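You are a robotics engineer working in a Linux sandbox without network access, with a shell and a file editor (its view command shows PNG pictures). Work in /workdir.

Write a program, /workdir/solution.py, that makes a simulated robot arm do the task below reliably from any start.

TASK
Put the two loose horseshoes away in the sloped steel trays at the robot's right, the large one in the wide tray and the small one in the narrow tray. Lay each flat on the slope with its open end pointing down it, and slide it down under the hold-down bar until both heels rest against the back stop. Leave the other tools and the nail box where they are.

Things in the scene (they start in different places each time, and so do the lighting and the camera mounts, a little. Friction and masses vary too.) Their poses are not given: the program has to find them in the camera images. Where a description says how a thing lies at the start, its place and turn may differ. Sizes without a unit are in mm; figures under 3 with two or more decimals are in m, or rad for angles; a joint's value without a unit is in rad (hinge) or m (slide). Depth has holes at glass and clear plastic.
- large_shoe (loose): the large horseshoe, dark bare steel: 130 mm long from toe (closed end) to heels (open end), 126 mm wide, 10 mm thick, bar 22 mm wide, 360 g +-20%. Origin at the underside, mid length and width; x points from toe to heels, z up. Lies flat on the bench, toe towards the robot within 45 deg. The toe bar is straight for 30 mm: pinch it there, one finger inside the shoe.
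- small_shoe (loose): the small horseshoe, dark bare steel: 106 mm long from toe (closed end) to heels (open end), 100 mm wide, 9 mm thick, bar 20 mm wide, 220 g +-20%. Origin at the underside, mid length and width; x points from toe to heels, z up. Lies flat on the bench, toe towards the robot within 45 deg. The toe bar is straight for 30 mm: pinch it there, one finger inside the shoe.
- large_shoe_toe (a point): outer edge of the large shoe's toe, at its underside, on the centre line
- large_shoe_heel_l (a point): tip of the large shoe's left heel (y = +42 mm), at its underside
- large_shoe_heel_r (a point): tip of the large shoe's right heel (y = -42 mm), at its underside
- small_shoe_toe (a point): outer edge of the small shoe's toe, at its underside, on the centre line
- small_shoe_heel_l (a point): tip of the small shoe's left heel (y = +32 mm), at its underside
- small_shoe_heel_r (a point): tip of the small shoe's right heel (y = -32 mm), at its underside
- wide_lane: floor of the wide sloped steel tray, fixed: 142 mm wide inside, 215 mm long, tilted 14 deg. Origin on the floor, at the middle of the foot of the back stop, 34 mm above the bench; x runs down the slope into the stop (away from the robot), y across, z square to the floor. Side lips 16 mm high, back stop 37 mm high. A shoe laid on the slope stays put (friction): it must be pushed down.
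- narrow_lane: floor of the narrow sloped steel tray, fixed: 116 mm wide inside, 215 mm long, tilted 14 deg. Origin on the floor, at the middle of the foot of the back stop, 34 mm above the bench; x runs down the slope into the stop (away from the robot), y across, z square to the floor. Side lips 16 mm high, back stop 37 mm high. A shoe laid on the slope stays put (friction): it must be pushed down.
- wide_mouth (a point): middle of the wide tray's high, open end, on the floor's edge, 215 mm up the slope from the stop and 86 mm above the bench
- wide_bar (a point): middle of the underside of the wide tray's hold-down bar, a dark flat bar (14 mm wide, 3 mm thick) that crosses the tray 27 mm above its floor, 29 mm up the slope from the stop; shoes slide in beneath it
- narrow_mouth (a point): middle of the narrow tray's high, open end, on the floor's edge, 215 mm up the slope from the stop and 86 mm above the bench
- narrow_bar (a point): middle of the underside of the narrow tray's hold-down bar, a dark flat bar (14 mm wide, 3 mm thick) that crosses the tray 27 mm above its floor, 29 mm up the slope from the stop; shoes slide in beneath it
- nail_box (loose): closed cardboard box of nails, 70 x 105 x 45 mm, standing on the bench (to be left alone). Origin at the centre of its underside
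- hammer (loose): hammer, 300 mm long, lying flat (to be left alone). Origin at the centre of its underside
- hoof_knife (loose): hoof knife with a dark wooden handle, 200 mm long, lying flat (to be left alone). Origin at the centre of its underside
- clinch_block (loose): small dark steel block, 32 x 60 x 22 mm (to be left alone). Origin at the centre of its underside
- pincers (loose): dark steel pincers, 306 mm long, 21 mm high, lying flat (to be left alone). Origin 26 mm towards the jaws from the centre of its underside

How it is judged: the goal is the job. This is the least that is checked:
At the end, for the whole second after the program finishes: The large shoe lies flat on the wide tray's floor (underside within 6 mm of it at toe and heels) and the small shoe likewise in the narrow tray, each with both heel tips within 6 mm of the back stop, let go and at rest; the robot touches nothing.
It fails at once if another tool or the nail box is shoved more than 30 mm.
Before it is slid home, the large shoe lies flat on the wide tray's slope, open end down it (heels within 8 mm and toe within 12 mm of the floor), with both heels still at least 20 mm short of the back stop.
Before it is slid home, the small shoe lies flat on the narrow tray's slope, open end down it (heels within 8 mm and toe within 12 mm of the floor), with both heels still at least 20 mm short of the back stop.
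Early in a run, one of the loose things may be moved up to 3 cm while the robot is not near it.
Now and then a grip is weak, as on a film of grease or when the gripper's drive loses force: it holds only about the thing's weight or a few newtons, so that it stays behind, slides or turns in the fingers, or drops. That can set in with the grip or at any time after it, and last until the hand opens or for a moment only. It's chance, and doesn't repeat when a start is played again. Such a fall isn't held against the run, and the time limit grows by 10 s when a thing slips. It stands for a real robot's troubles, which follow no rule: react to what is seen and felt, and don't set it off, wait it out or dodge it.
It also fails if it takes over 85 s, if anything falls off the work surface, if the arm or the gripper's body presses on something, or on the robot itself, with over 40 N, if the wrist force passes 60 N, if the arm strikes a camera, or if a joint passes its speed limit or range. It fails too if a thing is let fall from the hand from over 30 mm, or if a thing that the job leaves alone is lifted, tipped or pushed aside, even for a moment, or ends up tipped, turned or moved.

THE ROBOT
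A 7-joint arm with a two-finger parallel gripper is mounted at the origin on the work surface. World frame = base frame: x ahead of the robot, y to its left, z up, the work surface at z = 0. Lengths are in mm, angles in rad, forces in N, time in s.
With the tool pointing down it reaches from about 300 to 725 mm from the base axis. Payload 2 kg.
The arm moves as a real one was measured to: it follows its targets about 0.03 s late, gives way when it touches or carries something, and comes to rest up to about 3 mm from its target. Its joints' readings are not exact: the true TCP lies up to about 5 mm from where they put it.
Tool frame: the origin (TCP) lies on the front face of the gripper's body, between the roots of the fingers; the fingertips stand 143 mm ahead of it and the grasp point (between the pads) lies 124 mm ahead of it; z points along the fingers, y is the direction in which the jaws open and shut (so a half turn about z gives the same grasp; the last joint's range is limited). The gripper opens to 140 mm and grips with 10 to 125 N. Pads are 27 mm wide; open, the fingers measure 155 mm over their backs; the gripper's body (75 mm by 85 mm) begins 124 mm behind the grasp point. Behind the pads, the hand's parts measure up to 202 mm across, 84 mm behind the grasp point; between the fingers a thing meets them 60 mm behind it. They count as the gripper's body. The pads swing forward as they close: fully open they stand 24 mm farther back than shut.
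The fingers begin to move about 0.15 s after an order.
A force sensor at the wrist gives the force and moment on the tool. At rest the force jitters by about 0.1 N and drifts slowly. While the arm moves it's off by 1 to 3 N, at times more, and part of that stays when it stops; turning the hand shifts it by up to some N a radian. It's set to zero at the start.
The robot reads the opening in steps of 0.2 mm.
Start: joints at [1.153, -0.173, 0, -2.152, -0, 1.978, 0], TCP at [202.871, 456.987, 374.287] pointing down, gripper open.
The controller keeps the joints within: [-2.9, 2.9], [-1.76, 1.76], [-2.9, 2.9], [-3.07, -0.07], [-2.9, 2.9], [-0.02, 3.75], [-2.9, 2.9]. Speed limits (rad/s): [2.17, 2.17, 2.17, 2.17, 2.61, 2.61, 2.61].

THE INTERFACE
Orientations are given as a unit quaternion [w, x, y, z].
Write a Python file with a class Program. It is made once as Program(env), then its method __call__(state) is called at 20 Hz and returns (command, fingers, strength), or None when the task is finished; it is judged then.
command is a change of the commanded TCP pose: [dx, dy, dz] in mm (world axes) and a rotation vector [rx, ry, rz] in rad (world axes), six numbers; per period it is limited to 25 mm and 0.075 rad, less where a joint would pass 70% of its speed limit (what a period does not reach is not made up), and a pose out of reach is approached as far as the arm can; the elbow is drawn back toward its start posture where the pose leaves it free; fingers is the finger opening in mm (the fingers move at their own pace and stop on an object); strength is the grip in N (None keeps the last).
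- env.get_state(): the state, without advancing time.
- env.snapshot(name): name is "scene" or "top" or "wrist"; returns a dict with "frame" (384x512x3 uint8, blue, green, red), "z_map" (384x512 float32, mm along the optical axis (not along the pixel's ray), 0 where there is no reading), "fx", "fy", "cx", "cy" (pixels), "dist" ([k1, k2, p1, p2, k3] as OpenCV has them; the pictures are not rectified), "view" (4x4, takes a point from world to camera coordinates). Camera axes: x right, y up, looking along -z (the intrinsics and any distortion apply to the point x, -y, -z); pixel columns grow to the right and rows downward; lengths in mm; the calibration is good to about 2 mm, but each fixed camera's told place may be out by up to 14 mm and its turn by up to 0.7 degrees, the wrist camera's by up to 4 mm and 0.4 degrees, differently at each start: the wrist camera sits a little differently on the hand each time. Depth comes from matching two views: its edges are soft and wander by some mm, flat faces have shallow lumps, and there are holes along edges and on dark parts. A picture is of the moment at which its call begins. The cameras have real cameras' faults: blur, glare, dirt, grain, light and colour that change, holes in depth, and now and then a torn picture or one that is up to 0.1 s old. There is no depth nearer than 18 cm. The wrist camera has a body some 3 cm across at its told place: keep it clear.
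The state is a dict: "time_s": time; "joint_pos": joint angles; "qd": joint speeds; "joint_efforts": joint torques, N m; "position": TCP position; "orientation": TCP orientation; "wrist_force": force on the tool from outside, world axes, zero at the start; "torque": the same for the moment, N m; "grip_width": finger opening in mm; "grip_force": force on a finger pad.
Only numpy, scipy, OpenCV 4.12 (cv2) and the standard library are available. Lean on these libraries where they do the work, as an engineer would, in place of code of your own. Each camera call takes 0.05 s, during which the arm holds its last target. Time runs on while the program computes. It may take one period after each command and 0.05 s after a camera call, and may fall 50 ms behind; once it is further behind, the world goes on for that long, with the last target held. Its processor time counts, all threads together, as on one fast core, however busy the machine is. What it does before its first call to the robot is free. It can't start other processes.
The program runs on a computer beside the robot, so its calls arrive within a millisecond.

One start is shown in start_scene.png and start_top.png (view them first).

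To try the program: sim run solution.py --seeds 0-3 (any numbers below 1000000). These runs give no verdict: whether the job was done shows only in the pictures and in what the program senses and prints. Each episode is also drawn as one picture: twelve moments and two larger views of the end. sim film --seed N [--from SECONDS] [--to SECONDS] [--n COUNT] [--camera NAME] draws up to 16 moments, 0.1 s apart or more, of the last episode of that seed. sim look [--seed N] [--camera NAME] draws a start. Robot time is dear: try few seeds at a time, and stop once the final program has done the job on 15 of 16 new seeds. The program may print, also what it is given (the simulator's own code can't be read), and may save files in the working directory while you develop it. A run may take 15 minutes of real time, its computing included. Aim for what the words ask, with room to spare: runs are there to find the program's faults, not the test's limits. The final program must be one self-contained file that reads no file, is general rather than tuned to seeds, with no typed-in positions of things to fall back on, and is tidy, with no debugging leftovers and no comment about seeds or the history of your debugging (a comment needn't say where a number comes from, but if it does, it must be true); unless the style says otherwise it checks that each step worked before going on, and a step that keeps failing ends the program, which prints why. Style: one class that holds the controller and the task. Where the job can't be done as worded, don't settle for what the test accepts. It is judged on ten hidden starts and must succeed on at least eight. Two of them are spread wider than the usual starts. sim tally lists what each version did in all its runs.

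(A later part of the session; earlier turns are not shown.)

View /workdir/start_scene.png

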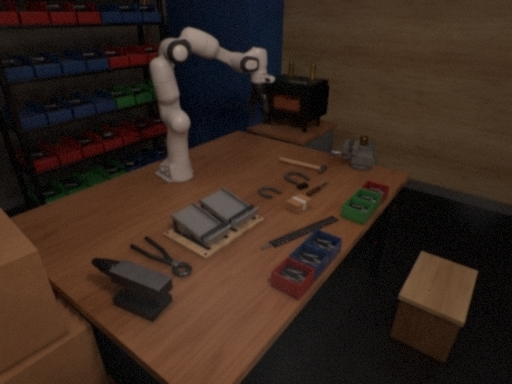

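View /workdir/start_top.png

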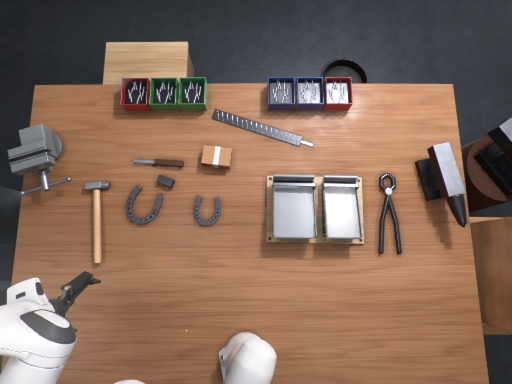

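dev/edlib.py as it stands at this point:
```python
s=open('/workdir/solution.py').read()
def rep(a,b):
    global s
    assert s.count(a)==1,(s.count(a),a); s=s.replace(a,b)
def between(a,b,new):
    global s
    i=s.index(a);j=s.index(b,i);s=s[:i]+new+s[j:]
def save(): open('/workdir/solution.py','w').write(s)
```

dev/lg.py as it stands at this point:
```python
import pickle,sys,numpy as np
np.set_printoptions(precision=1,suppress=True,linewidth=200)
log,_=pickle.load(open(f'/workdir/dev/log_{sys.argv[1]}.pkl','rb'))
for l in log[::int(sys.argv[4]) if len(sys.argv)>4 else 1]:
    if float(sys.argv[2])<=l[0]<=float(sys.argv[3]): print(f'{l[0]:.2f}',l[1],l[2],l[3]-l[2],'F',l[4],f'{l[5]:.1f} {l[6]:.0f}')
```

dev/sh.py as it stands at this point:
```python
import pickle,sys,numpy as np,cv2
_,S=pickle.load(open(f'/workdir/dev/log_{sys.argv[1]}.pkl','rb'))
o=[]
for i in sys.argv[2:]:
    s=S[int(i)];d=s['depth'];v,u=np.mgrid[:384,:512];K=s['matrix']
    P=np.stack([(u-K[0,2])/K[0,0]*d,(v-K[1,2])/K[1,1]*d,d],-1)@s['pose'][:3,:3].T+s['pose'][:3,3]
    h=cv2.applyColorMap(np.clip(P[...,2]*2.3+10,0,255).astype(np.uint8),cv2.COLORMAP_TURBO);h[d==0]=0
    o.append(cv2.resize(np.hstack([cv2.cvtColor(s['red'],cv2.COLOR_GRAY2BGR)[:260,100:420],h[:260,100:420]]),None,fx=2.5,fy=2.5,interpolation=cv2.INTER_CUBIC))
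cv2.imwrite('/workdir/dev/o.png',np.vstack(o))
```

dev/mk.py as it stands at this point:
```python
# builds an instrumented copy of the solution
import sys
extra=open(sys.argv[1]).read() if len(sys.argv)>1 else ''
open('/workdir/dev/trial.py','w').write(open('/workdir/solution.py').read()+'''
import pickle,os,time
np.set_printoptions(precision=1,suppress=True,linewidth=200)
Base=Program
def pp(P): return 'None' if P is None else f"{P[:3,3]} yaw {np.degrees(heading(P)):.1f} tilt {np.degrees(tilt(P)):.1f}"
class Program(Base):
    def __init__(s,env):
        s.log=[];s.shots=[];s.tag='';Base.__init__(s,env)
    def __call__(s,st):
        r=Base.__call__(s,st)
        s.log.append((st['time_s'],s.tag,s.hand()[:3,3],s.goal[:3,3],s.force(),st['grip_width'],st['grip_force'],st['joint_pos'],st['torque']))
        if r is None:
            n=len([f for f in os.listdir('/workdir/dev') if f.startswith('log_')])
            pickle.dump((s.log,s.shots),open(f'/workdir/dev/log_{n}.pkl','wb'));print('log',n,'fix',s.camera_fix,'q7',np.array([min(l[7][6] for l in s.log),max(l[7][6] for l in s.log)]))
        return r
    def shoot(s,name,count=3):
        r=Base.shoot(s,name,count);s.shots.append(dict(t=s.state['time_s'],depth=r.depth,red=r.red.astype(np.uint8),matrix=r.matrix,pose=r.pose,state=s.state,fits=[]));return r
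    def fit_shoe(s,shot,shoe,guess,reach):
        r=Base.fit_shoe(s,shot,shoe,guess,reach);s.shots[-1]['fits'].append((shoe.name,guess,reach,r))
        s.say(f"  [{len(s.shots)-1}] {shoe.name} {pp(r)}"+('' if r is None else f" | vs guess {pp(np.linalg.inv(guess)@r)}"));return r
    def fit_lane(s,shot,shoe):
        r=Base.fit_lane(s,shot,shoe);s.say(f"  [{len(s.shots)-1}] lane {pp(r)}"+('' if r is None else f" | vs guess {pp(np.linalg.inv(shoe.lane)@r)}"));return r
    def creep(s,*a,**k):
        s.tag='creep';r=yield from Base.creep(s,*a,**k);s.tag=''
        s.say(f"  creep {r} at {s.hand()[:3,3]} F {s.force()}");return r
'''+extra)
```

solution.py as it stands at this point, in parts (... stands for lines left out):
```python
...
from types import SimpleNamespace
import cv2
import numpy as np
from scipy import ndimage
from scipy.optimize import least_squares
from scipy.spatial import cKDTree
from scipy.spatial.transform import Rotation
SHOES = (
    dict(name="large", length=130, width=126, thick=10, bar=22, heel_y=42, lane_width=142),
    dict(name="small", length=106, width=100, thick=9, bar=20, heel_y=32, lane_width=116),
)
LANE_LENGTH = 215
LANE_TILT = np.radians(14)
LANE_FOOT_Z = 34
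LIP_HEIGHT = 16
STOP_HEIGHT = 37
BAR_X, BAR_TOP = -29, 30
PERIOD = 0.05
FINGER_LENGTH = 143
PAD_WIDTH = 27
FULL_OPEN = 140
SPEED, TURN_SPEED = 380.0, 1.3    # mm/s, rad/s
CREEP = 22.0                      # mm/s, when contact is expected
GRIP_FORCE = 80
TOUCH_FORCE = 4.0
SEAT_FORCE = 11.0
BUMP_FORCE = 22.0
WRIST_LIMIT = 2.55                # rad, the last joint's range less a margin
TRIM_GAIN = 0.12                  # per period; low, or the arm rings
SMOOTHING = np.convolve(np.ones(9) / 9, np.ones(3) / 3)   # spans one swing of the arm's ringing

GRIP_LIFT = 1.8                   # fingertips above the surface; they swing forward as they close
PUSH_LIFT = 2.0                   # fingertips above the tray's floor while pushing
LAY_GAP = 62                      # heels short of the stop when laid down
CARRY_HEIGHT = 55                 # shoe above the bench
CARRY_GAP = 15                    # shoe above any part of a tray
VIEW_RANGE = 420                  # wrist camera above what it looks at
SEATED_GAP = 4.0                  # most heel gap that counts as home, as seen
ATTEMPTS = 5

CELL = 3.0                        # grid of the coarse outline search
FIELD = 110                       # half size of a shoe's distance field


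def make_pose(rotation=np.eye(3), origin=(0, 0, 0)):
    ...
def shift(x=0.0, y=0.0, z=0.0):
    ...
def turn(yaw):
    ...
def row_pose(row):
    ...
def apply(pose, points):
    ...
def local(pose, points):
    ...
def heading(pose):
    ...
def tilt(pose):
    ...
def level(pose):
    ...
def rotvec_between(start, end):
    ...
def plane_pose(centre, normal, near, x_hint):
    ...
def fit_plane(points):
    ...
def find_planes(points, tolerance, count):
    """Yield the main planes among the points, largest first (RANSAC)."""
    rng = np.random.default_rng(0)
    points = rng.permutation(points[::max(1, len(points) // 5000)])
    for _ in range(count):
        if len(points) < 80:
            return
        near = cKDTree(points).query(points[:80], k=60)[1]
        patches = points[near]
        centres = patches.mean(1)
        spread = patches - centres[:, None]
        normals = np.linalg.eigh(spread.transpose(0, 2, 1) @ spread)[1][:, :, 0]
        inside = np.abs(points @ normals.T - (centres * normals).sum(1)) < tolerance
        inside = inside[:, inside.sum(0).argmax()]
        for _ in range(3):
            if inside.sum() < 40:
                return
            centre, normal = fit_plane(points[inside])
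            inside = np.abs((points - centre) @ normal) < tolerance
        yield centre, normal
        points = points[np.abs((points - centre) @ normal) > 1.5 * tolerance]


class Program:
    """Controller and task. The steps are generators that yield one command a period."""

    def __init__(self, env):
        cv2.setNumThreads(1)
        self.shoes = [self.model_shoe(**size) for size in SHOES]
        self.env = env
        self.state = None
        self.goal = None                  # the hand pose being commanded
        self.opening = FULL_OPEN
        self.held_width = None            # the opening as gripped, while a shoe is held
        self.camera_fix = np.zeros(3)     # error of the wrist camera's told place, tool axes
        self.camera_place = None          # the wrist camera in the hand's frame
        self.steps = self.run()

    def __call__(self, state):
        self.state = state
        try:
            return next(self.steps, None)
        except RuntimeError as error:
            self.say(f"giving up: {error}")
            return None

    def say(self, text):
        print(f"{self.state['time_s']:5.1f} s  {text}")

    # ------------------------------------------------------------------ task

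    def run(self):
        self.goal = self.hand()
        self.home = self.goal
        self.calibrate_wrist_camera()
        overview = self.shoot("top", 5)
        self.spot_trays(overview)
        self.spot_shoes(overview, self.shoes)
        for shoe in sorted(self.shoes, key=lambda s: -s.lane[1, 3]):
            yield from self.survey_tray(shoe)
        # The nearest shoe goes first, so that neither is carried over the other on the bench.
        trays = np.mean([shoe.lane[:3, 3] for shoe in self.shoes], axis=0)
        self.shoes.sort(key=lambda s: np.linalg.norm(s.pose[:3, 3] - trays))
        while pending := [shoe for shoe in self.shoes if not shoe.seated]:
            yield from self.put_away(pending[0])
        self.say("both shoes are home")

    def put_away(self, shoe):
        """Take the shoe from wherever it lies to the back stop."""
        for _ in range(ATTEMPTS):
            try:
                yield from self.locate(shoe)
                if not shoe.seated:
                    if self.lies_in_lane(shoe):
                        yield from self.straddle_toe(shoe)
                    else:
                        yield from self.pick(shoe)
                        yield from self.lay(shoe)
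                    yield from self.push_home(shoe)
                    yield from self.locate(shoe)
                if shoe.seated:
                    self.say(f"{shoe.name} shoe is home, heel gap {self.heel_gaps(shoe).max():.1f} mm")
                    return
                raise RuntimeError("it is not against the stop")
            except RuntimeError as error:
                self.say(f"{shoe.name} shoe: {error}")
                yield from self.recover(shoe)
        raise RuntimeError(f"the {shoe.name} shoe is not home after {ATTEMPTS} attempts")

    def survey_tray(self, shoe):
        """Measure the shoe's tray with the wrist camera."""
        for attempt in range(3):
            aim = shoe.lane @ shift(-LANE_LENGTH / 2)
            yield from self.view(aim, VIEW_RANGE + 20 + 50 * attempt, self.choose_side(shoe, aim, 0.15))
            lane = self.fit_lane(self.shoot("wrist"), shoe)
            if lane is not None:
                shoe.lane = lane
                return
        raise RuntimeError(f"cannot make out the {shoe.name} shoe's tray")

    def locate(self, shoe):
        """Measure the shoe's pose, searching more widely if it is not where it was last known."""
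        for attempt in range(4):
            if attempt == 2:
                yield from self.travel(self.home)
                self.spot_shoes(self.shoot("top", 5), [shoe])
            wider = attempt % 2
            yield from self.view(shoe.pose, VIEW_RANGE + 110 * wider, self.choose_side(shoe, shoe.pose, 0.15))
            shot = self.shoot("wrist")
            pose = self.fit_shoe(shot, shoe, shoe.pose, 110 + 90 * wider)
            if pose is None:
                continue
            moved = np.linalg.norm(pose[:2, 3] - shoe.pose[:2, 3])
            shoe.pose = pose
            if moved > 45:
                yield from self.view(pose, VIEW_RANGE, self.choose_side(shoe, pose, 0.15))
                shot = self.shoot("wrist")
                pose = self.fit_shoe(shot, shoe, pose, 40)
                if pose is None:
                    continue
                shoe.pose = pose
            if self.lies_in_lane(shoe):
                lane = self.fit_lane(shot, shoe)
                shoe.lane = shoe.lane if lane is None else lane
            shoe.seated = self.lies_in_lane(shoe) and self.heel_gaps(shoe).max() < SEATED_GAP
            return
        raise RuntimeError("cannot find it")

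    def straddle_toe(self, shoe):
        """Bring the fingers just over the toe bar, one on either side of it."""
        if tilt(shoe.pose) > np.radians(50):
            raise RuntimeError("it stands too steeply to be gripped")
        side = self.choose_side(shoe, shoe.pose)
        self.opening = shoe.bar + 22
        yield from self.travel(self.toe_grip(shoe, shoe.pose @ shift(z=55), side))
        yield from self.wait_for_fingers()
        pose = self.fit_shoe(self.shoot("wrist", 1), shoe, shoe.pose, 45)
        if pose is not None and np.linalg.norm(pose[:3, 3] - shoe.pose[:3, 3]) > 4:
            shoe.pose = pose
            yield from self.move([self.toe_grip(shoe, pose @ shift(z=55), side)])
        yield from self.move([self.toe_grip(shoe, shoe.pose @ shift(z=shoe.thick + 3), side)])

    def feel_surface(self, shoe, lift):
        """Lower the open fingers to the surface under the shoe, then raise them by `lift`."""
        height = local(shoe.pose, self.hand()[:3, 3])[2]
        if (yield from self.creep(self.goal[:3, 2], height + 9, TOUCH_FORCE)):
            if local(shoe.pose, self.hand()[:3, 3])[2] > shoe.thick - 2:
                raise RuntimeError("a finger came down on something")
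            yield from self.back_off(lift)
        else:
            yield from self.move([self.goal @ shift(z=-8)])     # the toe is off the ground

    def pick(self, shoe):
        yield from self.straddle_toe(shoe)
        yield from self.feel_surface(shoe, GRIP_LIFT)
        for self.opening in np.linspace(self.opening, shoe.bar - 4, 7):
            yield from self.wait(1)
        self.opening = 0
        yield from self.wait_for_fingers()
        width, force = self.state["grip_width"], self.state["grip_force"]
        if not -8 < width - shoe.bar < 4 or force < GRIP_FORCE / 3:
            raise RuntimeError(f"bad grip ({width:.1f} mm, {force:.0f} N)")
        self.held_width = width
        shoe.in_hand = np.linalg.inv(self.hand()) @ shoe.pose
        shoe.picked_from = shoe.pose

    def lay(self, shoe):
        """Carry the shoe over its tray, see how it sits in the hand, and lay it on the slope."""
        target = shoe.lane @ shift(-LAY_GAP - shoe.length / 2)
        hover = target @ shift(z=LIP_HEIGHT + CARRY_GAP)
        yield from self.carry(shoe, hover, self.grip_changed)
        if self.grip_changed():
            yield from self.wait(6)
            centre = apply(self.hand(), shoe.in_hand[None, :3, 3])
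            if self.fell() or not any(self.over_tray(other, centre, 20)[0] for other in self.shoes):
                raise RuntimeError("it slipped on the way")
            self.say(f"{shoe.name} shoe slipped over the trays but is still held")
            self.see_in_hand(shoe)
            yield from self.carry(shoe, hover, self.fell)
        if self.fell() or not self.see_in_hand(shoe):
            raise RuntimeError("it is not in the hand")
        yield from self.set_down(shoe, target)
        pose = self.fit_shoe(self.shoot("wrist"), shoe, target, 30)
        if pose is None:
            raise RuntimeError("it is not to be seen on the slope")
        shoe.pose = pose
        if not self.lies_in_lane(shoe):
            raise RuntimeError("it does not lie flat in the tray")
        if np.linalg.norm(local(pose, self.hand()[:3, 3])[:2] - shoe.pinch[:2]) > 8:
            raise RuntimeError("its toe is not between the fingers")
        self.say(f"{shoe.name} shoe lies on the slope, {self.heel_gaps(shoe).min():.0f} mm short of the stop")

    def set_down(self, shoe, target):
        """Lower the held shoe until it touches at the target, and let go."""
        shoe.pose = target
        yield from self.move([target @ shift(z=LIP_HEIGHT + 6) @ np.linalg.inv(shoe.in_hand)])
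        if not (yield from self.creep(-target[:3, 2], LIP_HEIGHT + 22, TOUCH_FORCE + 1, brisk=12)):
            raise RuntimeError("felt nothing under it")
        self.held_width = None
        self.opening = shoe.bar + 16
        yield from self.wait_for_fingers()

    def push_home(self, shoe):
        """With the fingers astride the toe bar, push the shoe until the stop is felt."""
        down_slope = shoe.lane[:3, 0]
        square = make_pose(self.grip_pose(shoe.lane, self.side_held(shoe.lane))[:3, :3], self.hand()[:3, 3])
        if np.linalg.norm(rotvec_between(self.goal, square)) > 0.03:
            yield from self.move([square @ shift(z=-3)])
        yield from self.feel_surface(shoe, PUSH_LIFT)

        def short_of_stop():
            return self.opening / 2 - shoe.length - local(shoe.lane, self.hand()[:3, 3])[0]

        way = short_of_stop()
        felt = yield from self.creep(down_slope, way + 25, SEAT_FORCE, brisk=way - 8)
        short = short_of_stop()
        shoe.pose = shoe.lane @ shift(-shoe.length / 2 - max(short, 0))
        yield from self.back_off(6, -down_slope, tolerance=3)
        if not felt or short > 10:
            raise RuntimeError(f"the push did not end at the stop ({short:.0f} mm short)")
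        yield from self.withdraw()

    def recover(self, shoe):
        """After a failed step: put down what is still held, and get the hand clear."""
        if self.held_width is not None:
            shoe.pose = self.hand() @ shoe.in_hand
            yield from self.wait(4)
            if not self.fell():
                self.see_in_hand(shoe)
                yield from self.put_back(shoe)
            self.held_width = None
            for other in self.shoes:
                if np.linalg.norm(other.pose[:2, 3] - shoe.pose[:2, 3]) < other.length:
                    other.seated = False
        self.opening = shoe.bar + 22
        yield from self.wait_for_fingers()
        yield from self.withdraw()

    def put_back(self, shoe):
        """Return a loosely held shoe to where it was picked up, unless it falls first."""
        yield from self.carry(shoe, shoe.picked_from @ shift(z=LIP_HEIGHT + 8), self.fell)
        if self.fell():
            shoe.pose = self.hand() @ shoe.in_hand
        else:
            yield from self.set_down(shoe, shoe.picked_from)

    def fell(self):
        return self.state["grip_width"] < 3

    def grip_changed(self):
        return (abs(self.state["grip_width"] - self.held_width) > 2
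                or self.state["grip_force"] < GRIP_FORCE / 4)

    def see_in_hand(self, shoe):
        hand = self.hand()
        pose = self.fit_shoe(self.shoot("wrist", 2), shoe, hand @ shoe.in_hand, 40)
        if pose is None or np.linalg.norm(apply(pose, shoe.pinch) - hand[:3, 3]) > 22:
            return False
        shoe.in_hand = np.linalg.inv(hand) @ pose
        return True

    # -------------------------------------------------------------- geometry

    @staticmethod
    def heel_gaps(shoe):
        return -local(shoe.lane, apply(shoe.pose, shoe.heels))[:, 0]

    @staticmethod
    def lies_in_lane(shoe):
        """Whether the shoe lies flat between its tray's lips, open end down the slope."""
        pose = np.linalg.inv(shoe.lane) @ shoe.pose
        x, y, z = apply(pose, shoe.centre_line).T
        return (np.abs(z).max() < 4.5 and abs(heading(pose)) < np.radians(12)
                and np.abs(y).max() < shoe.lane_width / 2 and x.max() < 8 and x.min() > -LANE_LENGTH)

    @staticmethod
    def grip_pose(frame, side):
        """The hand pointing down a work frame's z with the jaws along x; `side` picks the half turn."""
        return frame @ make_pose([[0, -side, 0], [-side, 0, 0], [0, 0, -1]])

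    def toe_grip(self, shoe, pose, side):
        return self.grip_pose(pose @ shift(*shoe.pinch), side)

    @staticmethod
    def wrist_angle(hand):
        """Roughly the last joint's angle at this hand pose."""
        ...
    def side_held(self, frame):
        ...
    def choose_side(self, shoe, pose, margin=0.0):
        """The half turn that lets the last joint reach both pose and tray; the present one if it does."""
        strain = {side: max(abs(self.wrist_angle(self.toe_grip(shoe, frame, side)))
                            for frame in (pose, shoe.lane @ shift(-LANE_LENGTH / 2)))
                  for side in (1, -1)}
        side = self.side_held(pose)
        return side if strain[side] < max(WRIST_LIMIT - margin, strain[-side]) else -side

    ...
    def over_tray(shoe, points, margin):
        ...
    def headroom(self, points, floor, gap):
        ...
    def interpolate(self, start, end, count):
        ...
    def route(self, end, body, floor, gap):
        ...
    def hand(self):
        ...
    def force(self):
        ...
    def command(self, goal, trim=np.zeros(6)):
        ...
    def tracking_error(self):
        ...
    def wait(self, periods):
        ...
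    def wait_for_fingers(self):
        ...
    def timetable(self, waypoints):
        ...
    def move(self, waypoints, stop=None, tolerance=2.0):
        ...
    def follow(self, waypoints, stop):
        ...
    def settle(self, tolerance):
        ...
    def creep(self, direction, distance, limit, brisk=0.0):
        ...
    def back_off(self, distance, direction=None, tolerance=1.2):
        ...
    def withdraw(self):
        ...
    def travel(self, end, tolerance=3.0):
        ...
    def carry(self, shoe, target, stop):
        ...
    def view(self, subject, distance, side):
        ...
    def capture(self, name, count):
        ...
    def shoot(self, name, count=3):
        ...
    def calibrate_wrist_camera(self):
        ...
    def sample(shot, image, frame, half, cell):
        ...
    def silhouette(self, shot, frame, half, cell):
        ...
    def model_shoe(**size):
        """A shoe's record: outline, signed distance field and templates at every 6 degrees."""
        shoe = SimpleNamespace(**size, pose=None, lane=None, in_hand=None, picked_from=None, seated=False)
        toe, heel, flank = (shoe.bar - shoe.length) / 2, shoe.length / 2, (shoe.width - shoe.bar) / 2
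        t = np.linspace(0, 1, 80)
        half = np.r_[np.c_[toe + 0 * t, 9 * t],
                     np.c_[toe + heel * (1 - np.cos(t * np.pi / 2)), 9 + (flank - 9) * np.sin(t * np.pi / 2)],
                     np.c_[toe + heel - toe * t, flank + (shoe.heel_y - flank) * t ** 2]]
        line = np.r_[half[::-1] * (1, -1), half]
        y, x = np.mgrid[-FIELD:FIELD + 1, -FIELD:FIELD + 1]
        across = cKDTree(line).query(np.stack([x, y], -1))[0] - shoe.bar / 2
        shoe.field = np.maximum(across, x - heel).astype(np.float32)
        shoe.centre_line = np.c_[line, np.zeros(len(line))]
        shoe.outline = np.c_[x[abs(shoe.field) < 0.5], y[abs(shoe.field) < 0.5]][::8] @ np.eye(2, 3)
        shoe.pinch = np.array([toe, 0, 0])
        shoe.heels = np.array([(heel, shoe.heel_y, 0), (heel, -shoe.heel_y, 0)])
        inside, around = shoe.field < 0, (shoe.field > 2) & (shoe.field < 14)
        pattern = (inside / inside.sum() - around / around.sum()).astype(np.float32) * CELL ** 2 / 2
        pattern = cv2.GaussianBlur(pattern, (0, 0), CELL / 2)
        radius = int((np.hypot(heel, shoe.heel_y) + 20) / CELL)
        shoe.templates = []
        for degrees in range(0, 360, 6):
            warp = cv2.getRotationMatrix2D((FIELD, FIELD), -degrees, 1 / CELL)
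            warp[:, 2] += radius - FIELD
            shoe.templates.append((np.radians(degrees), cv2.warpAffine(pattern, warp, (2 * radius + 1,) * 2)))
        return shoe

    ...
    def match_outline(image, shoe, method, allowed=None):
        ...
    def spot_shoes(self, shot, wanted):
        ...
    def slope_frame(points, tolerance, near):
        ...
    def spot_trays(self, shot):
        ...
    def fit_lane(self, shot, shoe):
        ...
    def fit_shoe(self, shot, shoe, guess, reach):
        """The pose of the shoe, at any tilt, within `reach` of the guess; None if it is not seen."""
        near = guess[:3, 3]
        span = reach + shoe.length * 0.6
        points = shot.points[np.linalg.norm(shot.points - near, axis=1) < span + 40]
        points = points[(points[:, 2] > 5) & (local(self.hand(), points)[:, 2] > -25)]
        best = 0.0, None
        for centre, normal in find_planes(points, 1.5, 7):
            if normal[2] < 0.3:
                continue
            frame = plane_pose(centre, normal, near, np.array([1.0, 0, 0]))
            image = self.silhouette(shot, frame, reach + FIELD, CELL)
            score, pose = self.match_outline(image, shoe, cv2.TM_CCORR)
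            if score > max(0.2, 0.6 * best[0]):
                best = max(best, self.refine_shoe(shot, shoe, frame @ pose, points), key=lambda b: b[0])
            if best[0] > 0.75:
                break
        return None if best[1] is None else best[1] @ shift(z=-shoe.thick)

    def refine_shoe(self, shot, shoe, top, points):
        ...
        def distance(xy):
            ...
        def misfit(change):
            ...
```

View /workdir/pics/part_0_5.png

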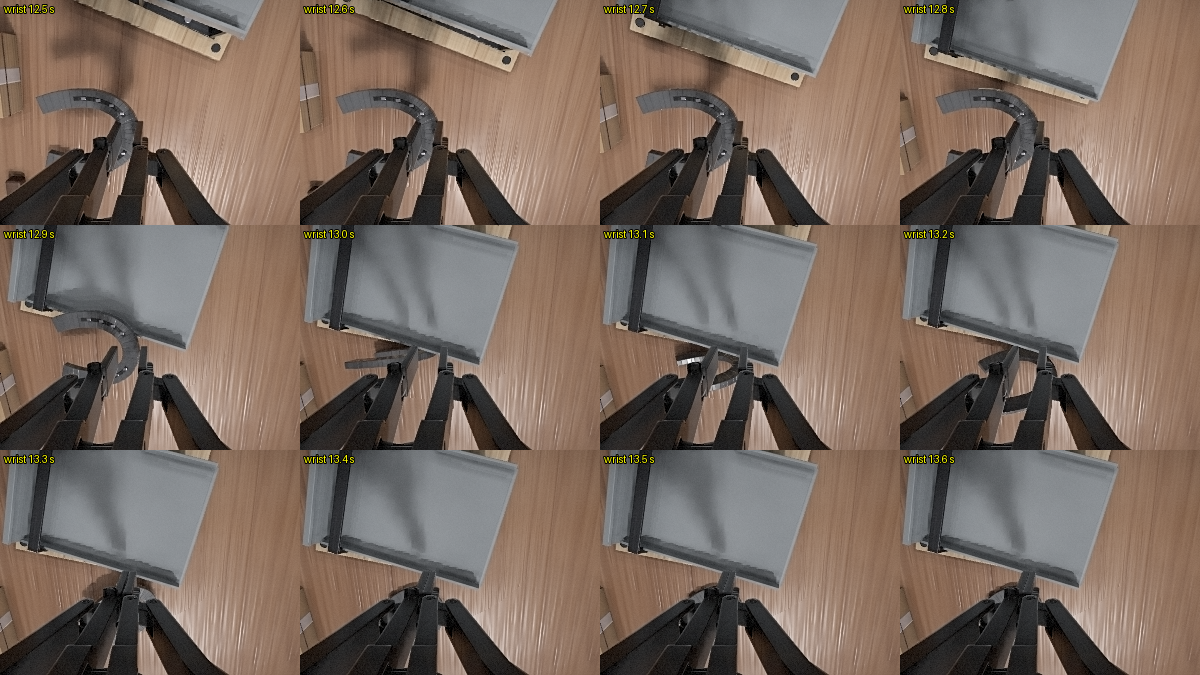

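```bash
cd /workdir; cat > dev/ed3.py <<'E'
from edlib import *
rep("SEAT_FORCE = 11.0","SEAT_FORCE = 13.0")
rep("way + 25, SEAT_FORCE","way + 28, SEAT_FORCE")
rep('''SEATED_GAP = 4.0                  # most heel gap that counts as home, as seen
''','''SEATED_GAP = 3.5                  # most that the heels may be seen off the stop, on average
SEATED_SKEW = 6.0                 # and most that they may differ: the bar half hides them
MAX_HAND_TILT = np.radians(48)
''')
between("    def put_away","    def survey_tray",'''    def put_away(self, shoe):
        """Take the shoe from wherever it lies to the back stop, until it is seen to be there."""
        for attempt in range(ATTEMPTS + 1):
            try:
                yield from self.locate(shoe)
                if shoe.seated:
                    self.say(f"{shoe.name} shoe is home, heel gaps {self.heel_gaps(shoe).round(1)} mm")
                    return
                if attempt == ATTEMPTS:
                    break
                if self.lies_in_lane(shoe):
                    yield from self.straddle_toe(shoe)
                else:
                    yield from self.pick(shoe)
                    yield from self.lay(shoe)
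                yield from self.push_home(shoe)
            except RuntimeError as error:
                self.say(f"{shoe.name} shoe: {error}")
                yield from self.recover(shoe)
        raise RuntimeError(f"the {shoe.name} shoe is not home after {ATTEMPTS} attempts")

''')
rep('''            shoe.seated = self.lies_in_lane(shoe) and self.heel_gaps(shoe).max() < SEATED_GAP
''','''            gaps = self.heel_gaps(shoe)
            shoe.seated = self.lies_in_lane(shoe) and gaps.mean() < SEATED_GAP and np.ptp(gaps) < SEATED_SKEW
''')
between("    def straddle_toe","    def pick",'''    def straddle_toe(self, shoe):
        """Bring the fingers just over the toe bar, one on either side of it."""
        if tilt(self.toe_frame(shoe, shoe.pose)) > MAX_HAND_TILT:
            raise RuntimeError("it stands too steeply to be gripped")
        side = self.choose_side(shoe, shoe.pose)

        def above(height):
            return self.grip_pose(self.toe_frame(shoe, shoe.pose) @ shift(z=height), side)

        self.opening = shoe.bar + 22
        yield from self.travel(above(55))
        yield from self.wait_for_fingers()
        pose = self.fit_shoe(self.shoot("wrist", 1), shoe, shoe.pose, 45)
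        if pose is not None and np.linalg.norm(pose[:3, 3] - shoe.pose[:3, 3]) > 4:
            shoe.pose = pose
            yield from self.move([above(55)])
        yield from self.move([above(shoe.thick + 3)])

    def feel_surface(self, shoe, lift):
        """Lower the open fingers to the surface under the toe, then raise them by `lift`."""
        def height():
            return local(self.toe_frame(shoe, shoe.pose), self.hand()[:3, 3])[2]

        if not (yield from self.creep(self.goal[:3, 2], height() + 9, TOUCH_FORCE)):
            yield from self.move([self.goal @ shift(z=-7)])     # the toe is off the ground
        elif height() > shoe.thick - 2:
            raise RuntimeError("a finger came down on something")
        else:
            yield from self.back_off(lift)

''')
between("    def toe_grip","    @staticmethod\n    def wrist_angle",'''    @staticmethod
    def toe_frame(shoe, pose):
        """The frame to grip a shoe in; if it leans far sideways, rolled half way back to upright."""
        roll = np.arctan2(pose[2, 1], pose[2, 2])
        back = Rotation.from_euler("x", -roll / 2 if abs(roll) > np.radians(25) else 0).as_matrix()
        return pose @ shift(*shoe.pinch) @ make_pose(back, (0, 0, shoe.thick / 2)) @ shift(z=-shoe.thick / 2)

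''')
rep("self.wrist_angle(self.toe_grip(shoe, frame, side))","self.wrist_angle(self.grip_pose(self.toe_frame(shoe, frame), side))")
rep("if normal[2] < 0.3:","if normal[2] < 0.15:")
save()
E
python3 dev/ed3.py
t(){ python3 dev/mk.py dev/drop.py; echo "PLAN=$1" >> dev/trial.py; sim run dev/trial.py --seeds $2; }
t "dict(large=110)" 5;  t "dict(large=30)" 1
```

```text
seed 5: ran (59.44 s, 5.19 s of it while the program computed)
  peaks (forces smoothed over 0.04 s; joint_speed as a share of its limit): {'wrist_N': 13.51, 'joint_speed': 0.48}
  printed:
      4.0 s    [1] lane [ 619.2 -148.5   34.2] yaw -16.3 tilt 14.0 | vs guess [-4.1 -0.9 -0.8] yaw -0.9 tilt 0.2
      5.9 s    [2] lane [ 576.9 -309.5   34.2] yaw -15.9 tilt 14.0 | vs guess [-2.4  0.6 -0.4] yaw -0.6 tilt 0.1
      7.8 s    [3] small [586.9 110.9   0.1] yaw 8.2 tilt 0.0 | vs guess [-2.8  6.6  0.1] yaw -3.8 tilt 0.0
      9.0 s    [4] small [588.4 110.8   0.2] yaw 9.1 tilt 0.1 | vs guess [ 1.5 -0.4  0.1] yaw 0.9 tilt 0.1
     10.6 s    creep True at [544.2 104.8   2.1] F [-3.  -0.8  9.1]
     14.7 s    [5] small [ 478.1 -281.    89.5] yaw -14.8 tilt 14.5 | vs guess [ 1.3 -0.8 -0.4] yaw 0.9 tilt 0.5
     17.4 s    creep True at [ 430.2 -265.7   77.7] F [0.1 0.6 3.6]
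     17.8 s    [6] small [ 468.9 -278.6   62.7] yaw -16.0 tilt 14.1 | vs guess [-0.9  0.1  0.4] yaw -0.1 tilt 0.1
     17.8 s  small shoe lies on the slope, 63 mm short of the stop
     18.6 s    creep True at [ 429.8 -265.9   75.6] F [0.8 0.2 5.3]
     21.1 s    creep True at [ 495.8 -285.8   60.3] F [-12.1   0.7   6.9]
     23.6 s    [7] small [ 526.4 -294.3   47.5] yaw -15.9 tilt 14.0 | vs guess [-1.1  0.8  0.1] yaw 0.0 tilt 0.0
     23.6 s    [7] lane [ 577.1 -308.8   34.2] yaw -15.7 tilt 14.0 | vs guess [ 0.   0.7 -0.1] yaw 0.3 tilt 0.0
     23.6 s  small shoe is home, heel gaps [1.2 1.5] mm
     27.1 s    [8] large [433.2 354.5   0.2] yaw -9.1 tilt 0.1 | vs guess [15.3 -8.5  0.2] yaw 2.9 tilt 0.1
     28.9 s    [9] large [434.4 354.6   0.1] yaw -8.7 tilt 0.0 | vs guess [ 1.2  0.3 -0. ] yaw 0.4 tilt 0.1
     31.4 s    creep True at [380.3 363.2   1.6] F [-1.6 -1.6  7.5]
     34.0 s  FORCED DROP y=99
     34.7 s  large shoe: it slipped on the way
     37.9 s    [10] large [487.1 -38.8  72.9] yaw -30.0 tilt 48.4 | vs guess [ -6.3   4.6 -37. ] yaw -13.6 tilt 40.7
     39.3 s    [11] large [488.1 -39.2  72.4] yaw -30.5 tilt 48.3 | vs guess [1.2 0.1 0.2] yaw -0.4 tilt 0.3
     40.9 s    creep True at [453.4 -12.5 109.3] F [2.1 0.2 4.7]
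     40.9 s  large shoe: a finger came down on something
     43.0 s    [12] large [487.1 -38.2  73.2] yaw -31.8 tilt 48.5 | vs guess [-0.4  0.4  0.5] yaw -2.0 tilt 0.1
     44.3 s    [13] large [488.  -39.1  72.3] yaw -30.7 tilt 48.3 | vs guess [ 1.5 -0.1 -0.4] yaw 1.4 tilt 0.3
     46.0 s    creep True at [453.7 -10.5 108.1] F [3.  0.8 6.9]
     46.0 s  large shoe: a finger came down on something
     48.0 s    [14] large [487.1 -38.1  73.3] yaw -31.5 tilt 48.4 | vs guess [-0.1  0.1  0.1] yaw 0.3 tilt 0.1
     49.3 s    [15] large [487.9 -39.2  72.4] yaw -30.8 tilt 48.3 | vs guess [ 1.5 -0.3 -0.5] yaw 1.0 tilt 0.3
     50.7 s    creep True at [453.8 -11.2 108.3] F [3.4 0.6 6.4]
     50.7 s  large shoe: a finger came down on something
     52.8 s    [16] large [487.  -38.   73.3] yaw -31.7 tilt 48.3 | vs guess [-0.1 -0.  -0. ] yaw -0.3 tilt 0.1
     54.1 s    [17] large [487.8 -39.   72.5] yaw -30.5 tilt 48.3 | vs guess [ 1.5 -0.2 -0.4] yaw 1.5 tilt 0.2
     55.9 s    creep True at [453.7 -11.  108.2] F [3.  0.5 6.9]
     55.9 s  large shoe: a finger came down on something
     58.0 s    [18] large [486.9 -38.1  73.3] yaw -31.4 tilt 48.4 | vs guess [-0.  -0.1 -0.1] yaw 0.4 tilt 0.2
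     58.0 s  giving up: the large shoe is not home after 5 attempts
    log 6 fix [2.7 1.1 0. ] q7 [-1.8 -0. ]
seed 5 drawn, picture: /workdir/pics/film_8_5.png
1 run
seed 1: ran (52.86 s, 6.31 s of it while the program computed)
  peaks (forces smoothed over 0.04 s; joint_speed as a share of its limit): {'wrist_N': 14.67, 'joint_speed': 0.59}
  printed:
      4.0 s    [1] lane [626.6 -60.7  34.1] yaw 4.1 tilt 13.9 | vs guess [ 1.1 -6.2  0.3] yaw -1.2 tilt 0.4
      5.9 s    [2] lane [ 641.2 -231.6   33.9] yaw 3.9 tilt 14.0 | vs guess [-0.4 -8.3 -0.2] yaw -1.5 tilt 0.5
      7.8 s    [3] small [464.7 138.8   0.1] yaw 40.4 tilt 0.0 | vs guess [-1.5 -5.7  0.1] yaw -1.6 tilt 0.0
      8.9 s    [4] small [465.1 139.2   0.1] yaw 40.4 tilt 0.1 | vs guess [0.5 0.1 0.1] yaw 0.1 tilt 0.2
     10.8 s    creep True at [432.2 111.3   1.1] F [-2.4  0.9  7.8]
     13.9 s    [5] small [524.  -69.2  88.4] yaw 5.6 tilt 14.5 | vs guess [ 1.6 -0.1 -1.6] yaw 1.3 tilt 0.6
     16.6 s    creep True at [473.2 -71.   77.8] F [-0.5  1.1  5.1]
     17.0 s    [6] small [514.7 -69.5  62.2] yaw 5.0 tilt 14.1 | vs guess [-0.8 -0.6  0.2] yaw 0.8 tilt 0.3
     17.0 s  small shoe lies on the slope, 62 mm short of the stop
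     17.9 s    creep True at [472.6 -71.1  75.6] F [1.6 1.  5.5]
     20.4 s    creep True at [541.8 -66.5  60.2] F [-11.3  -1.9   7.2]
     22.6 s    [7] small [574.7 -65.2  46.9] yaw 3.9 tilt 14.1 | vs guess [ 0.2 -0.7 -0. ] yaw -0.3 tilt 0.2
     22.6 s    [7] lane [627.1 -61.2  34.1] yaw 4.1 tilt 13.9 | vs guess [ 0.4 -0.5  0.1] yaw -0.1 tilt 0.0
     22.6 s  small shoe is home, heel gaps [1.  1.1] mm
     24.8 s    [8] large [567.8 299.6   0. ] yaw -50.0 tilt 0.1 | vs guess [ 12.2 -14.    0. ] yaw -2.0 tilt 0.1
     25.9 s    [9] large [568.7 300.1   0.1] yaw -49.6 tilt 0.0 | vs guess [0.2 1.  0.1] yaw 0.4 tilt 0.0
     27.8 s    creep True at [533.1 341.2   2.6] F [-2.  -1.6 10. ]
     30.4 s  FORCED DROP y=16
     31.1 s  large shoe: it slipped on the way
     33.6 s    [10] large [534.6 -72.   74.7] yaw -14.8 tilt 5.4 | vs guess [ -5.   19.4 -32.7] yaw -4.4 tilt 11.8
     34.9 s    [11] large [535.5 -72.4  74.7] yaw -13.6 tilt 5.4 | vs guess [ 0.9 -0.2 -0.1] yaw 1.2 tilt 0.1
     37.1 s    creep True at [482.3 -57.2  79. ] F [-3.5  1.2 11.2]
     40.0 s    [12] large [ 527.6 -239.6   89.5] yaw 6.0 tilt 15.3 | vs guess [ 3.4  0.1 -2.4] yaw 2.0 tilt 1.1
     42.5 s    creep True at [ 465.6 -241.1   88. ] F [0.5 0.8 1.9]
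     42.9 s    [13] large [ 518.  -240.    64.9] yaw 5.6 tilt 14.1 | vs guess [-0.3  0.   0.3] yaw 1.7 tilt 0.1
     42.9 s  large shoe lies on the slope, 61 mm short of the stop
     44.8 s    creep True at [ 464.1 -241.9   81.3] F [ 2.  3. 20.]
     47.3 s    creep True at [ 533.9 -237.    66.4] F [-11.   -1.3  10.6]
     49.6 s    [14] large [ 577.9 -233.6   49.9] yaw 3.9 tilt 13.8 | vs guess [0.8 2.3 0.2] yaw 0.0 tilt 0.1
     49.6 s    [14] lane [ 641.6 -232.3   33.9] yaw 3.7 tilt 14.0 | vs guess [ 0.4 -0.7  0.1] yaw -0.2 tilt 0.0
     49.6 s  large shoe is home, heel gaps [0.7 0.5] mm
     51.2 s    [15] small [574.8 -65.7  46.9] yaw 3.6 tilt 14.1 | vs guess [ 0.1 -0.5  0. ] yaw -0.3 tilt 0.1
     51.2 s    [15] lane [627.1 -61.4  34.1] yaw 4.1 tilt 13.9 | vs guess [ 0.  -0.2  0. ] yaw 0.1 tilt 0.0
     51.2 s  small shoe is home, heel gaps [0.8 1.3] mm
     51.2 s  both shoes are home
    log 7 fix [-1.3 -2.1  0. ] q7 [-2. -0.]
seed 1 drawn, picture: /workdir/pics/film_9_1.png
1 run
```

View /workdir/pics/film_8_5.png

```bash
cd /workdir; python3 dev/lg.py 6 39.4 41.2; python3 dev/sh.py 6 10 11
```

View /workdir/dev/o.png

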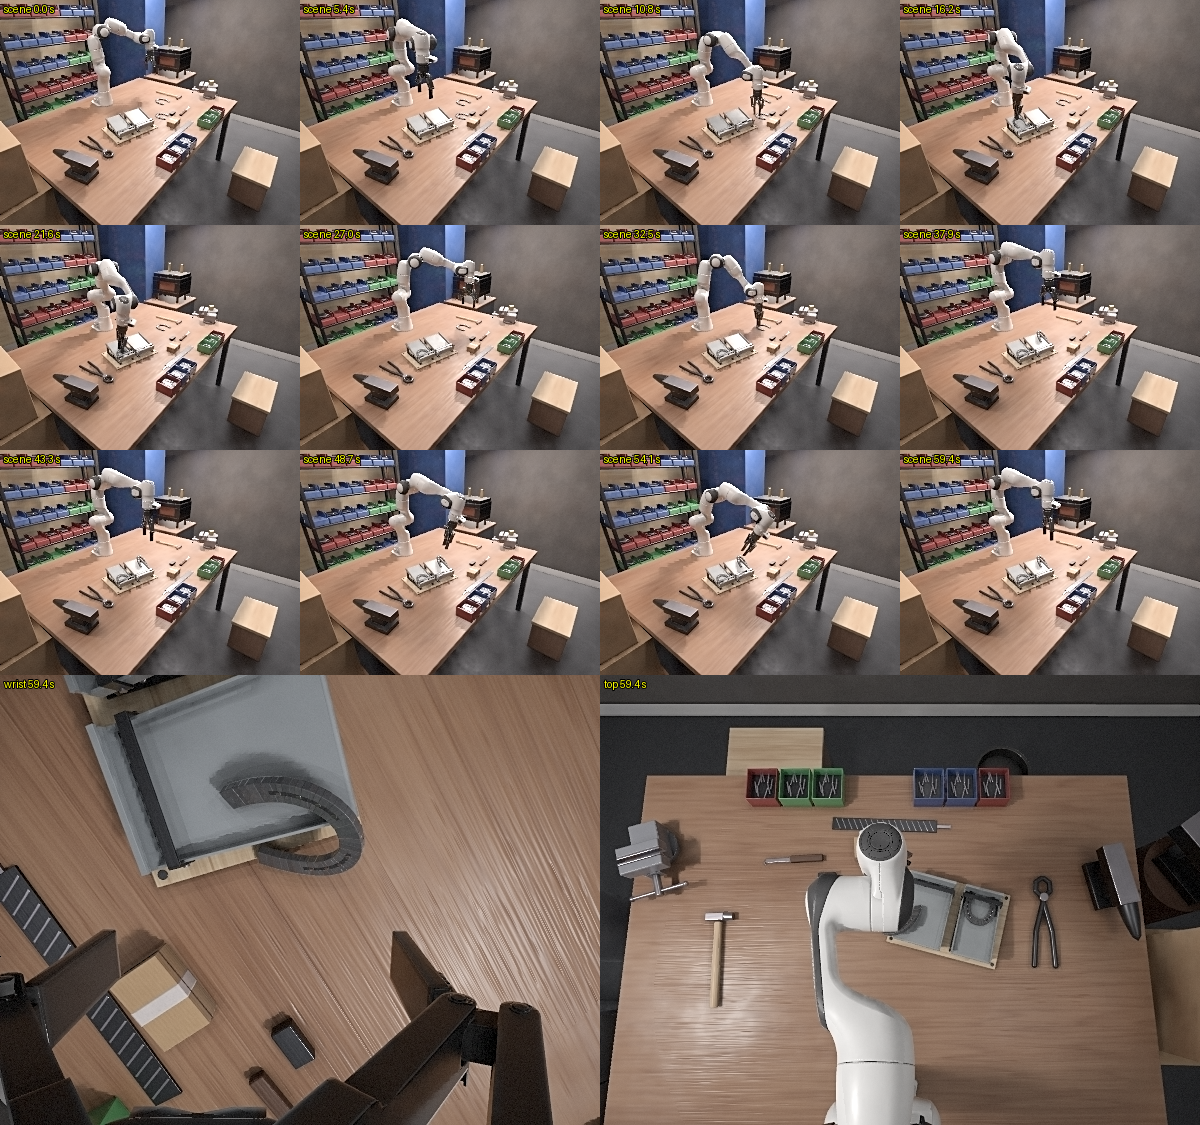

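```text
39.89  [479.1  -9.5 143.9] [-1.8 -1.4 -2.2] F [0.4 0.  0.1] 44.1 0
39.94  [478.6  -9.5 143.6] [-3.4 -1.6 -4.9] F [1.  0.2 1.4] 44.1 0
39.99  [477.   -9.6 142.5] [-4.4 -1.8 -7.4] F [0.7 0.1 2.5] 44.1 0
40.04  [474.7  -9.8 139.6] [-4.9 -1.9 -8.3] F [0.3 0.2 1.4] 44.1 0
40.09  [472.  -10.2 135.3] [-4.9 -1.8 -7.8] F [ 1.1 -1.1  0.1] 44.1 0
40.14  [469.  -10.6 130.5] [-4.6 -1.6 -6.8] F [ 1.6  0.2 -0.7] 44.1 0
40.19  [466. -11. 126.] [-4.2 -1.4 -6.1] F [ 0.9  0.  -0. ] 44.1 0
40.24  [463.1 -11.4 122.1] [-4.1 -1.4 -6. ] F [ 0.6 -0.3 -0.3] 44.1 0
40.29  [460.5 -11.6 118.6] [-3.8 -1.4 -5.7] F [ 0.6 -1.3  0.2] 44.1 0
40.34  [457.9 -11.8 115.3] [-2.7 -1.3 -4.5] F [-0.1 -0.7 -0.4] 44.1 0
40.39  [455.7 -12.  112.4] [-1.1 -1.2 -2.3] F [-0.7 -1.  -0.1] 44.1 0
40.44  [454.2 -12.2 110.1] [ 0.4 -1.  -0.2] F [-0.4 -0.5 -1.1] 44.1 0
40.49  [454.1 -12.4 109.3] [ 0.5 -0.8  0.6] F [0.8 0.2 3. ] 43.9 2
40.54  [454.4 -12.2 109.9] [ 0.2 -1.  -0. ] F [1.4 0.2 0.6] 44.1 0
40.59 creep [454.6 -12.1 110.4] [-0.3 -1.1 -0.8] F [ 0.5 -0.   0.5] 44.1 0
40.64 creep [454.7 -12.1 110.5] [-0.6 -1.2 -1.3] F [0.6 0.3 0.2] 44.1 0
40.69 creep [454.3 -12.2 110.3] [-0.7 -1.1 -1.7] F [1.  0.3 0.1] 44.1 0
40.74 creep [453.7 -12.4 110. ] [-0.5 -0.9 -2.1] F [ 0.6 -0.1 -0.1] 44.1 0
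40.79 creep [453.6 -12.5 109.4] [-1.  -0.9 -2.2] F [1.7 0.3 3.4] 44.1 2
40.84 creep [453.6 -12.5 109.4] [-1.5 -0.9 -3. ] F [1.5 0.2 3.9] 44.1 2
40.89  [453.4 -12.5 109.3] [-1.  -0.9 -2.4] F [2.1 0.2 4.7] 44.1 2
40.94  [453.5 -12.5 109.3] [ 0.2 -0.7 -0.6] F [2.  0.6 5. ] 44.1 3
40.99  [453.6 -12.5 109.5] [ 2.3 -0.6  2.2] F [1.1 0.1 2.3] 44.1 1
41.04  [454.1 -12.5 109.9] [ 4.5 -0.3  5.7] F [-0.6 -0.1 -0.7] 44.1 0
41.09  [455.7 -12.6 111.3] [5.8 0.1 8.3] F [-1.9  0.6 -1.2] 44.1 0
41.14  [458.7 -12.5 114.7] [5.8 0.3 9. ] F [-0.1  0.2 -0.4] 44.1 0
41.19  [462.1 -12.2 119.6] [5.2 0.3 8.2] F [-0.4  0.4 -0.6] 44.1 0
```

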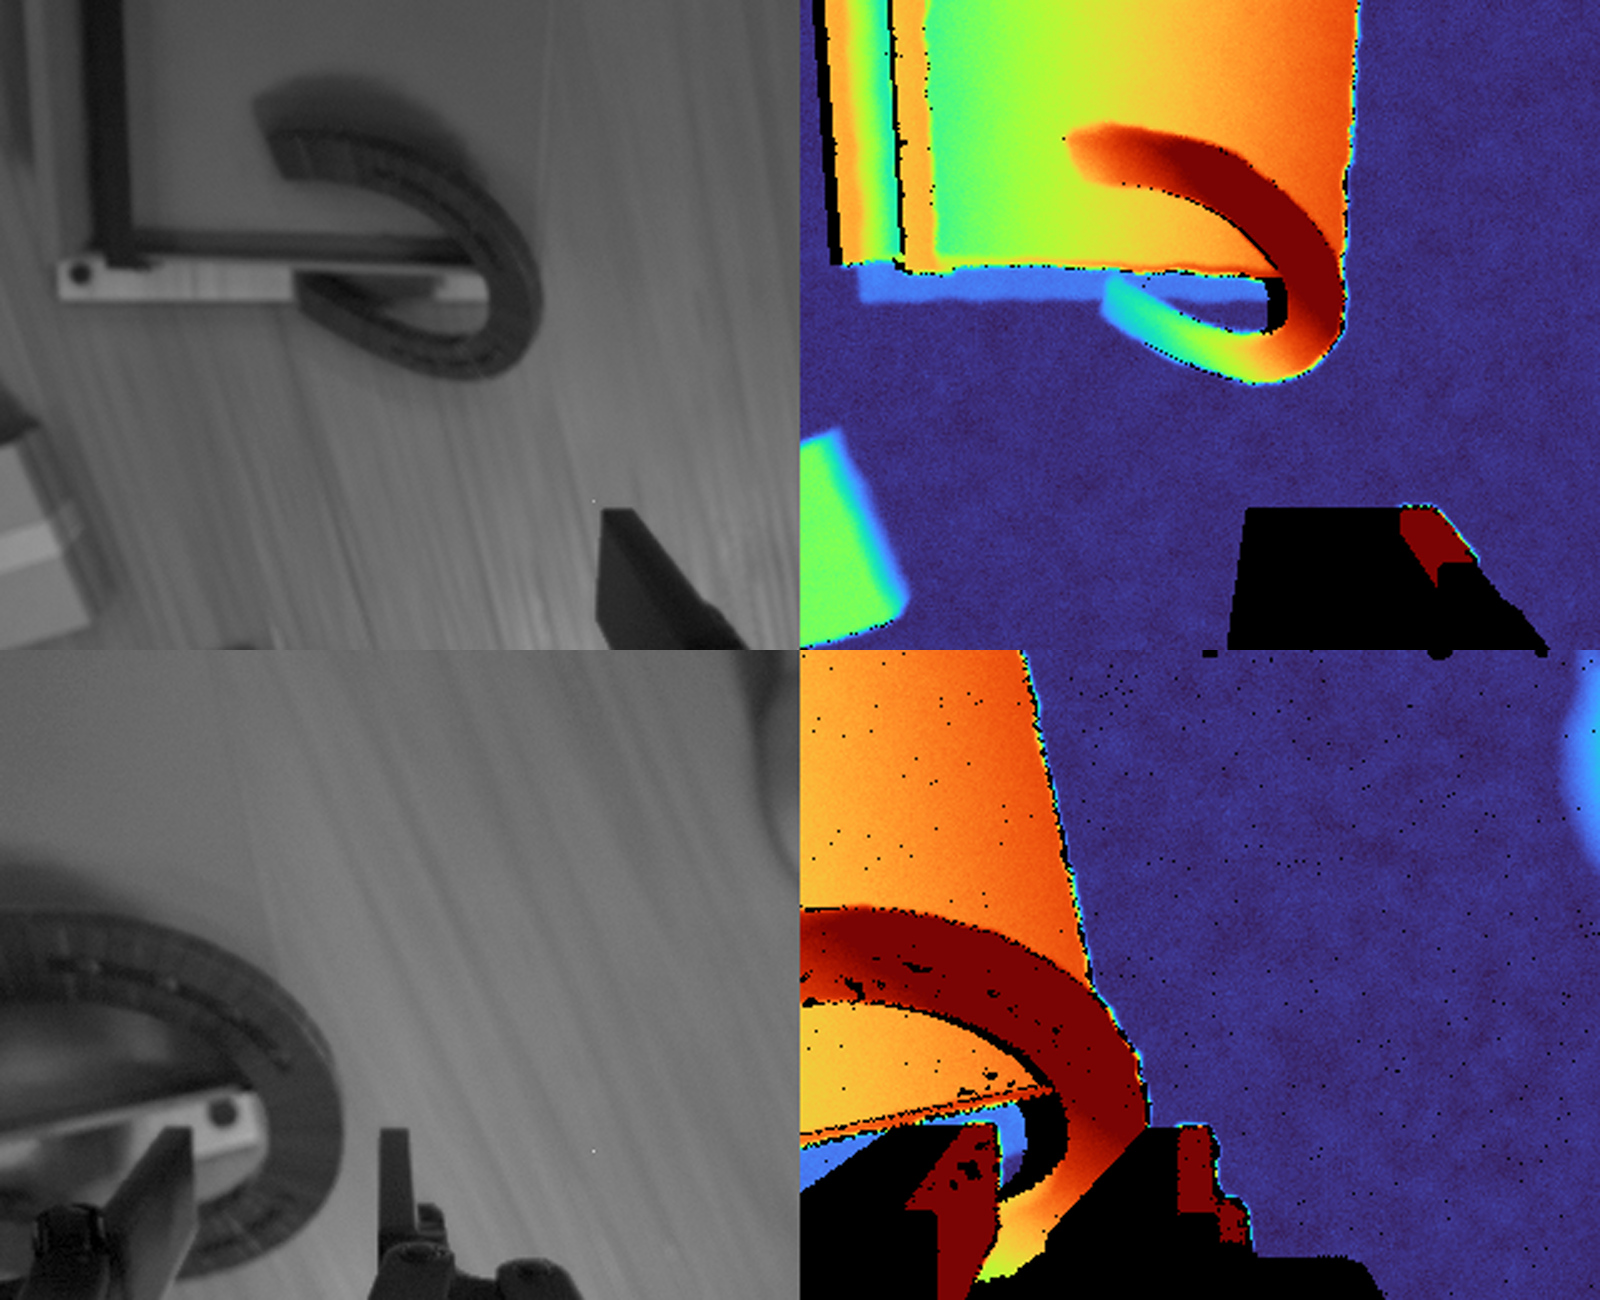

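```bash
cd /workdir; cat > dev/ed4.py <<'E'
from edlib import *
between("    @staticmethod\n    def toe_frame","    @staticmethod\n    def wrist_angle",'''    @staticmethod
    def plan_grip(shoe, points):
        """The frame, in the shoe's own, to pinch its toe in; None if it stands too steeply.

        Square and in the middle of the toe, unless the shoe leans or the points
        are in the fingers' way: then rolled towards upright, or further along the bar.
        """
        points = points[np.linalg.norm(points - apply(shoe.pose, shoe.pinch), axis=1) < 70]
        lean = np.arctan2(shoe.pose[2, 1], shoe.pose[2, 2])
        options = []
        for roll in -np.sign(lean) * np.radians([0, 15, 30, 40]):
            for along in (0, -6, 6, -12, 12):
                rolled = make_pose(Rotation.from_euler("x", roll).as_matrix(), (0, along, shoe.thick / 2))
                grip = shift(*shoe.pinch) @ rolled @ shift(z=-shoe.thick / 2)
                if tilt(shoe.pose @ grip) < MAX_HAND_TILT:
                    x, y, z = local(shoe.pose @ grip, points).T
                    swept = (np.abs(np.abs(x) - shoe.bar / 2 - 15) < 6) & (np.abs(y) < PAD_WIDTH / 2 + 2)
                    blocked = np.sum(swept & (z > shoe.thick / 2))
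                    options.append((3 * blocked + abs(along) + 30 * abs(roll), grip))
        return min(options, key=lambda option: option[0])[1] if options else None

''')
rep("self.wrist_angle(self.grip_pose(self.toe_frame(shoe, frame), side))","self.wrist_angle(self.grip_pose(frame @ shift(*shoe.pinch), side))")
rep("if tilt(self.toe_frame(shoe, shoe.pose)) > MAX_HAND_TILT:","if shoe.grip is None:")
rep("self.grip_pose(self.toe_frame(shoe, shoe.pose) @ shift(z=height), side)","self.grip_pose(shoe.pose @ shoe.grip @ shift(z=height), side)")
rep("local(self.toe_frame(shoe, shoe.pose), self.hand()","local(shoe.pose @ shoe.grip, self.hand()")
rep('''            gaps = self.heel_gaps(shoe)
''','''            shoe.grip = self.plan_grip(shoe, shot.points)
            gaps = self.heel_gaps(shoe)
''')
rep('''        shoe.pose = pose
        if not self.lies_in_lane(shoe):
''','''        shoe.pose, shoe.grip = pose, shift(*shoe.pinch)
        if not self.lies_in_lane(shoe):
''')
rep("shoe = SimpleNamespace(**size, pose=None, lane=None, in_hand=None, picked_from=None, seated=False)",
'''shoe = SimpleNamespace(**size, pose=None, lane=None, grip=None, in_hand=None, picked_from=None,
                               seated=False)''')
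save()
E
python3 dev/ed4.py; cat > dev/off2.py <<'E'
import sys,pickle,numpy as np
sys.path.insert(0,'/workdir');np.set_printoptions(precision=1,suppress=True)
from solution import *
p=Program(None)
for n in range(8):
  _,S=pickle.load(open(f'dev/log_{n}.pkl','rb'))
  for i,s in enumerate(S):
    for name,g,reach,r in s['fits']:
        if r is None or reach<100: continue
        d=s['depth'];v,u=np.nonzero(d);K=s['matrix'];z=d[v,u]
        P=apply(s['pose'],np.c_[(u-K[0,2])/K[0,0]*z,(v-K[1,2])/K[1,1]*z,z])
        sh=[x for x in p.shoes if x.name==name][0];sh.pose=r;G=p.plan_grip(sh,P)
        if G is None: print(n,i,None);continue
        x,y,z=local(r@G,P).T;b=np.sum((np.abs(np.abs(x)-sh.bar/2-15)<6)&(abs(y)<15.5)&(z>5)&(z<60))
        if b or not np.allclose(G,shift(*sh.pinch)) or tilt(r)>.3: print(n,i,name,round(np.degrees(tilt(r))),G[:3,3],round(np.degrees(tilt(G))),b)
E
python3 dev/off2.py
```

```text
4 15 small 19 [-43.   0.   0.] 0 0
4 17 small 19 [-43.   0.   0.] 0 0
5 13 large 70 [-54.   -3.5   0.7] 30 3
5 15 large 70 [-54.   -3.5   0.7] 30 0
5 16 large 70 [-54.    2.5   0.7] 30 2
5 17 large 70 [-54.   -3.5   0.7] 30 0
6 10 large 48 [-54.   -4.7   0.2] 15 6
6 12 large 49 [-54.   13.3   0.2] 15 0
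6 14 large 48 [-54.   13.3   0.2] 15 0
6 16 large 48 [-54.   13.3   0.2] 15 0
6 18 large 48 [-54.   13.3   0.2] 15 0
7 10 large 5 [-54. -12.   0.] 0 48
```

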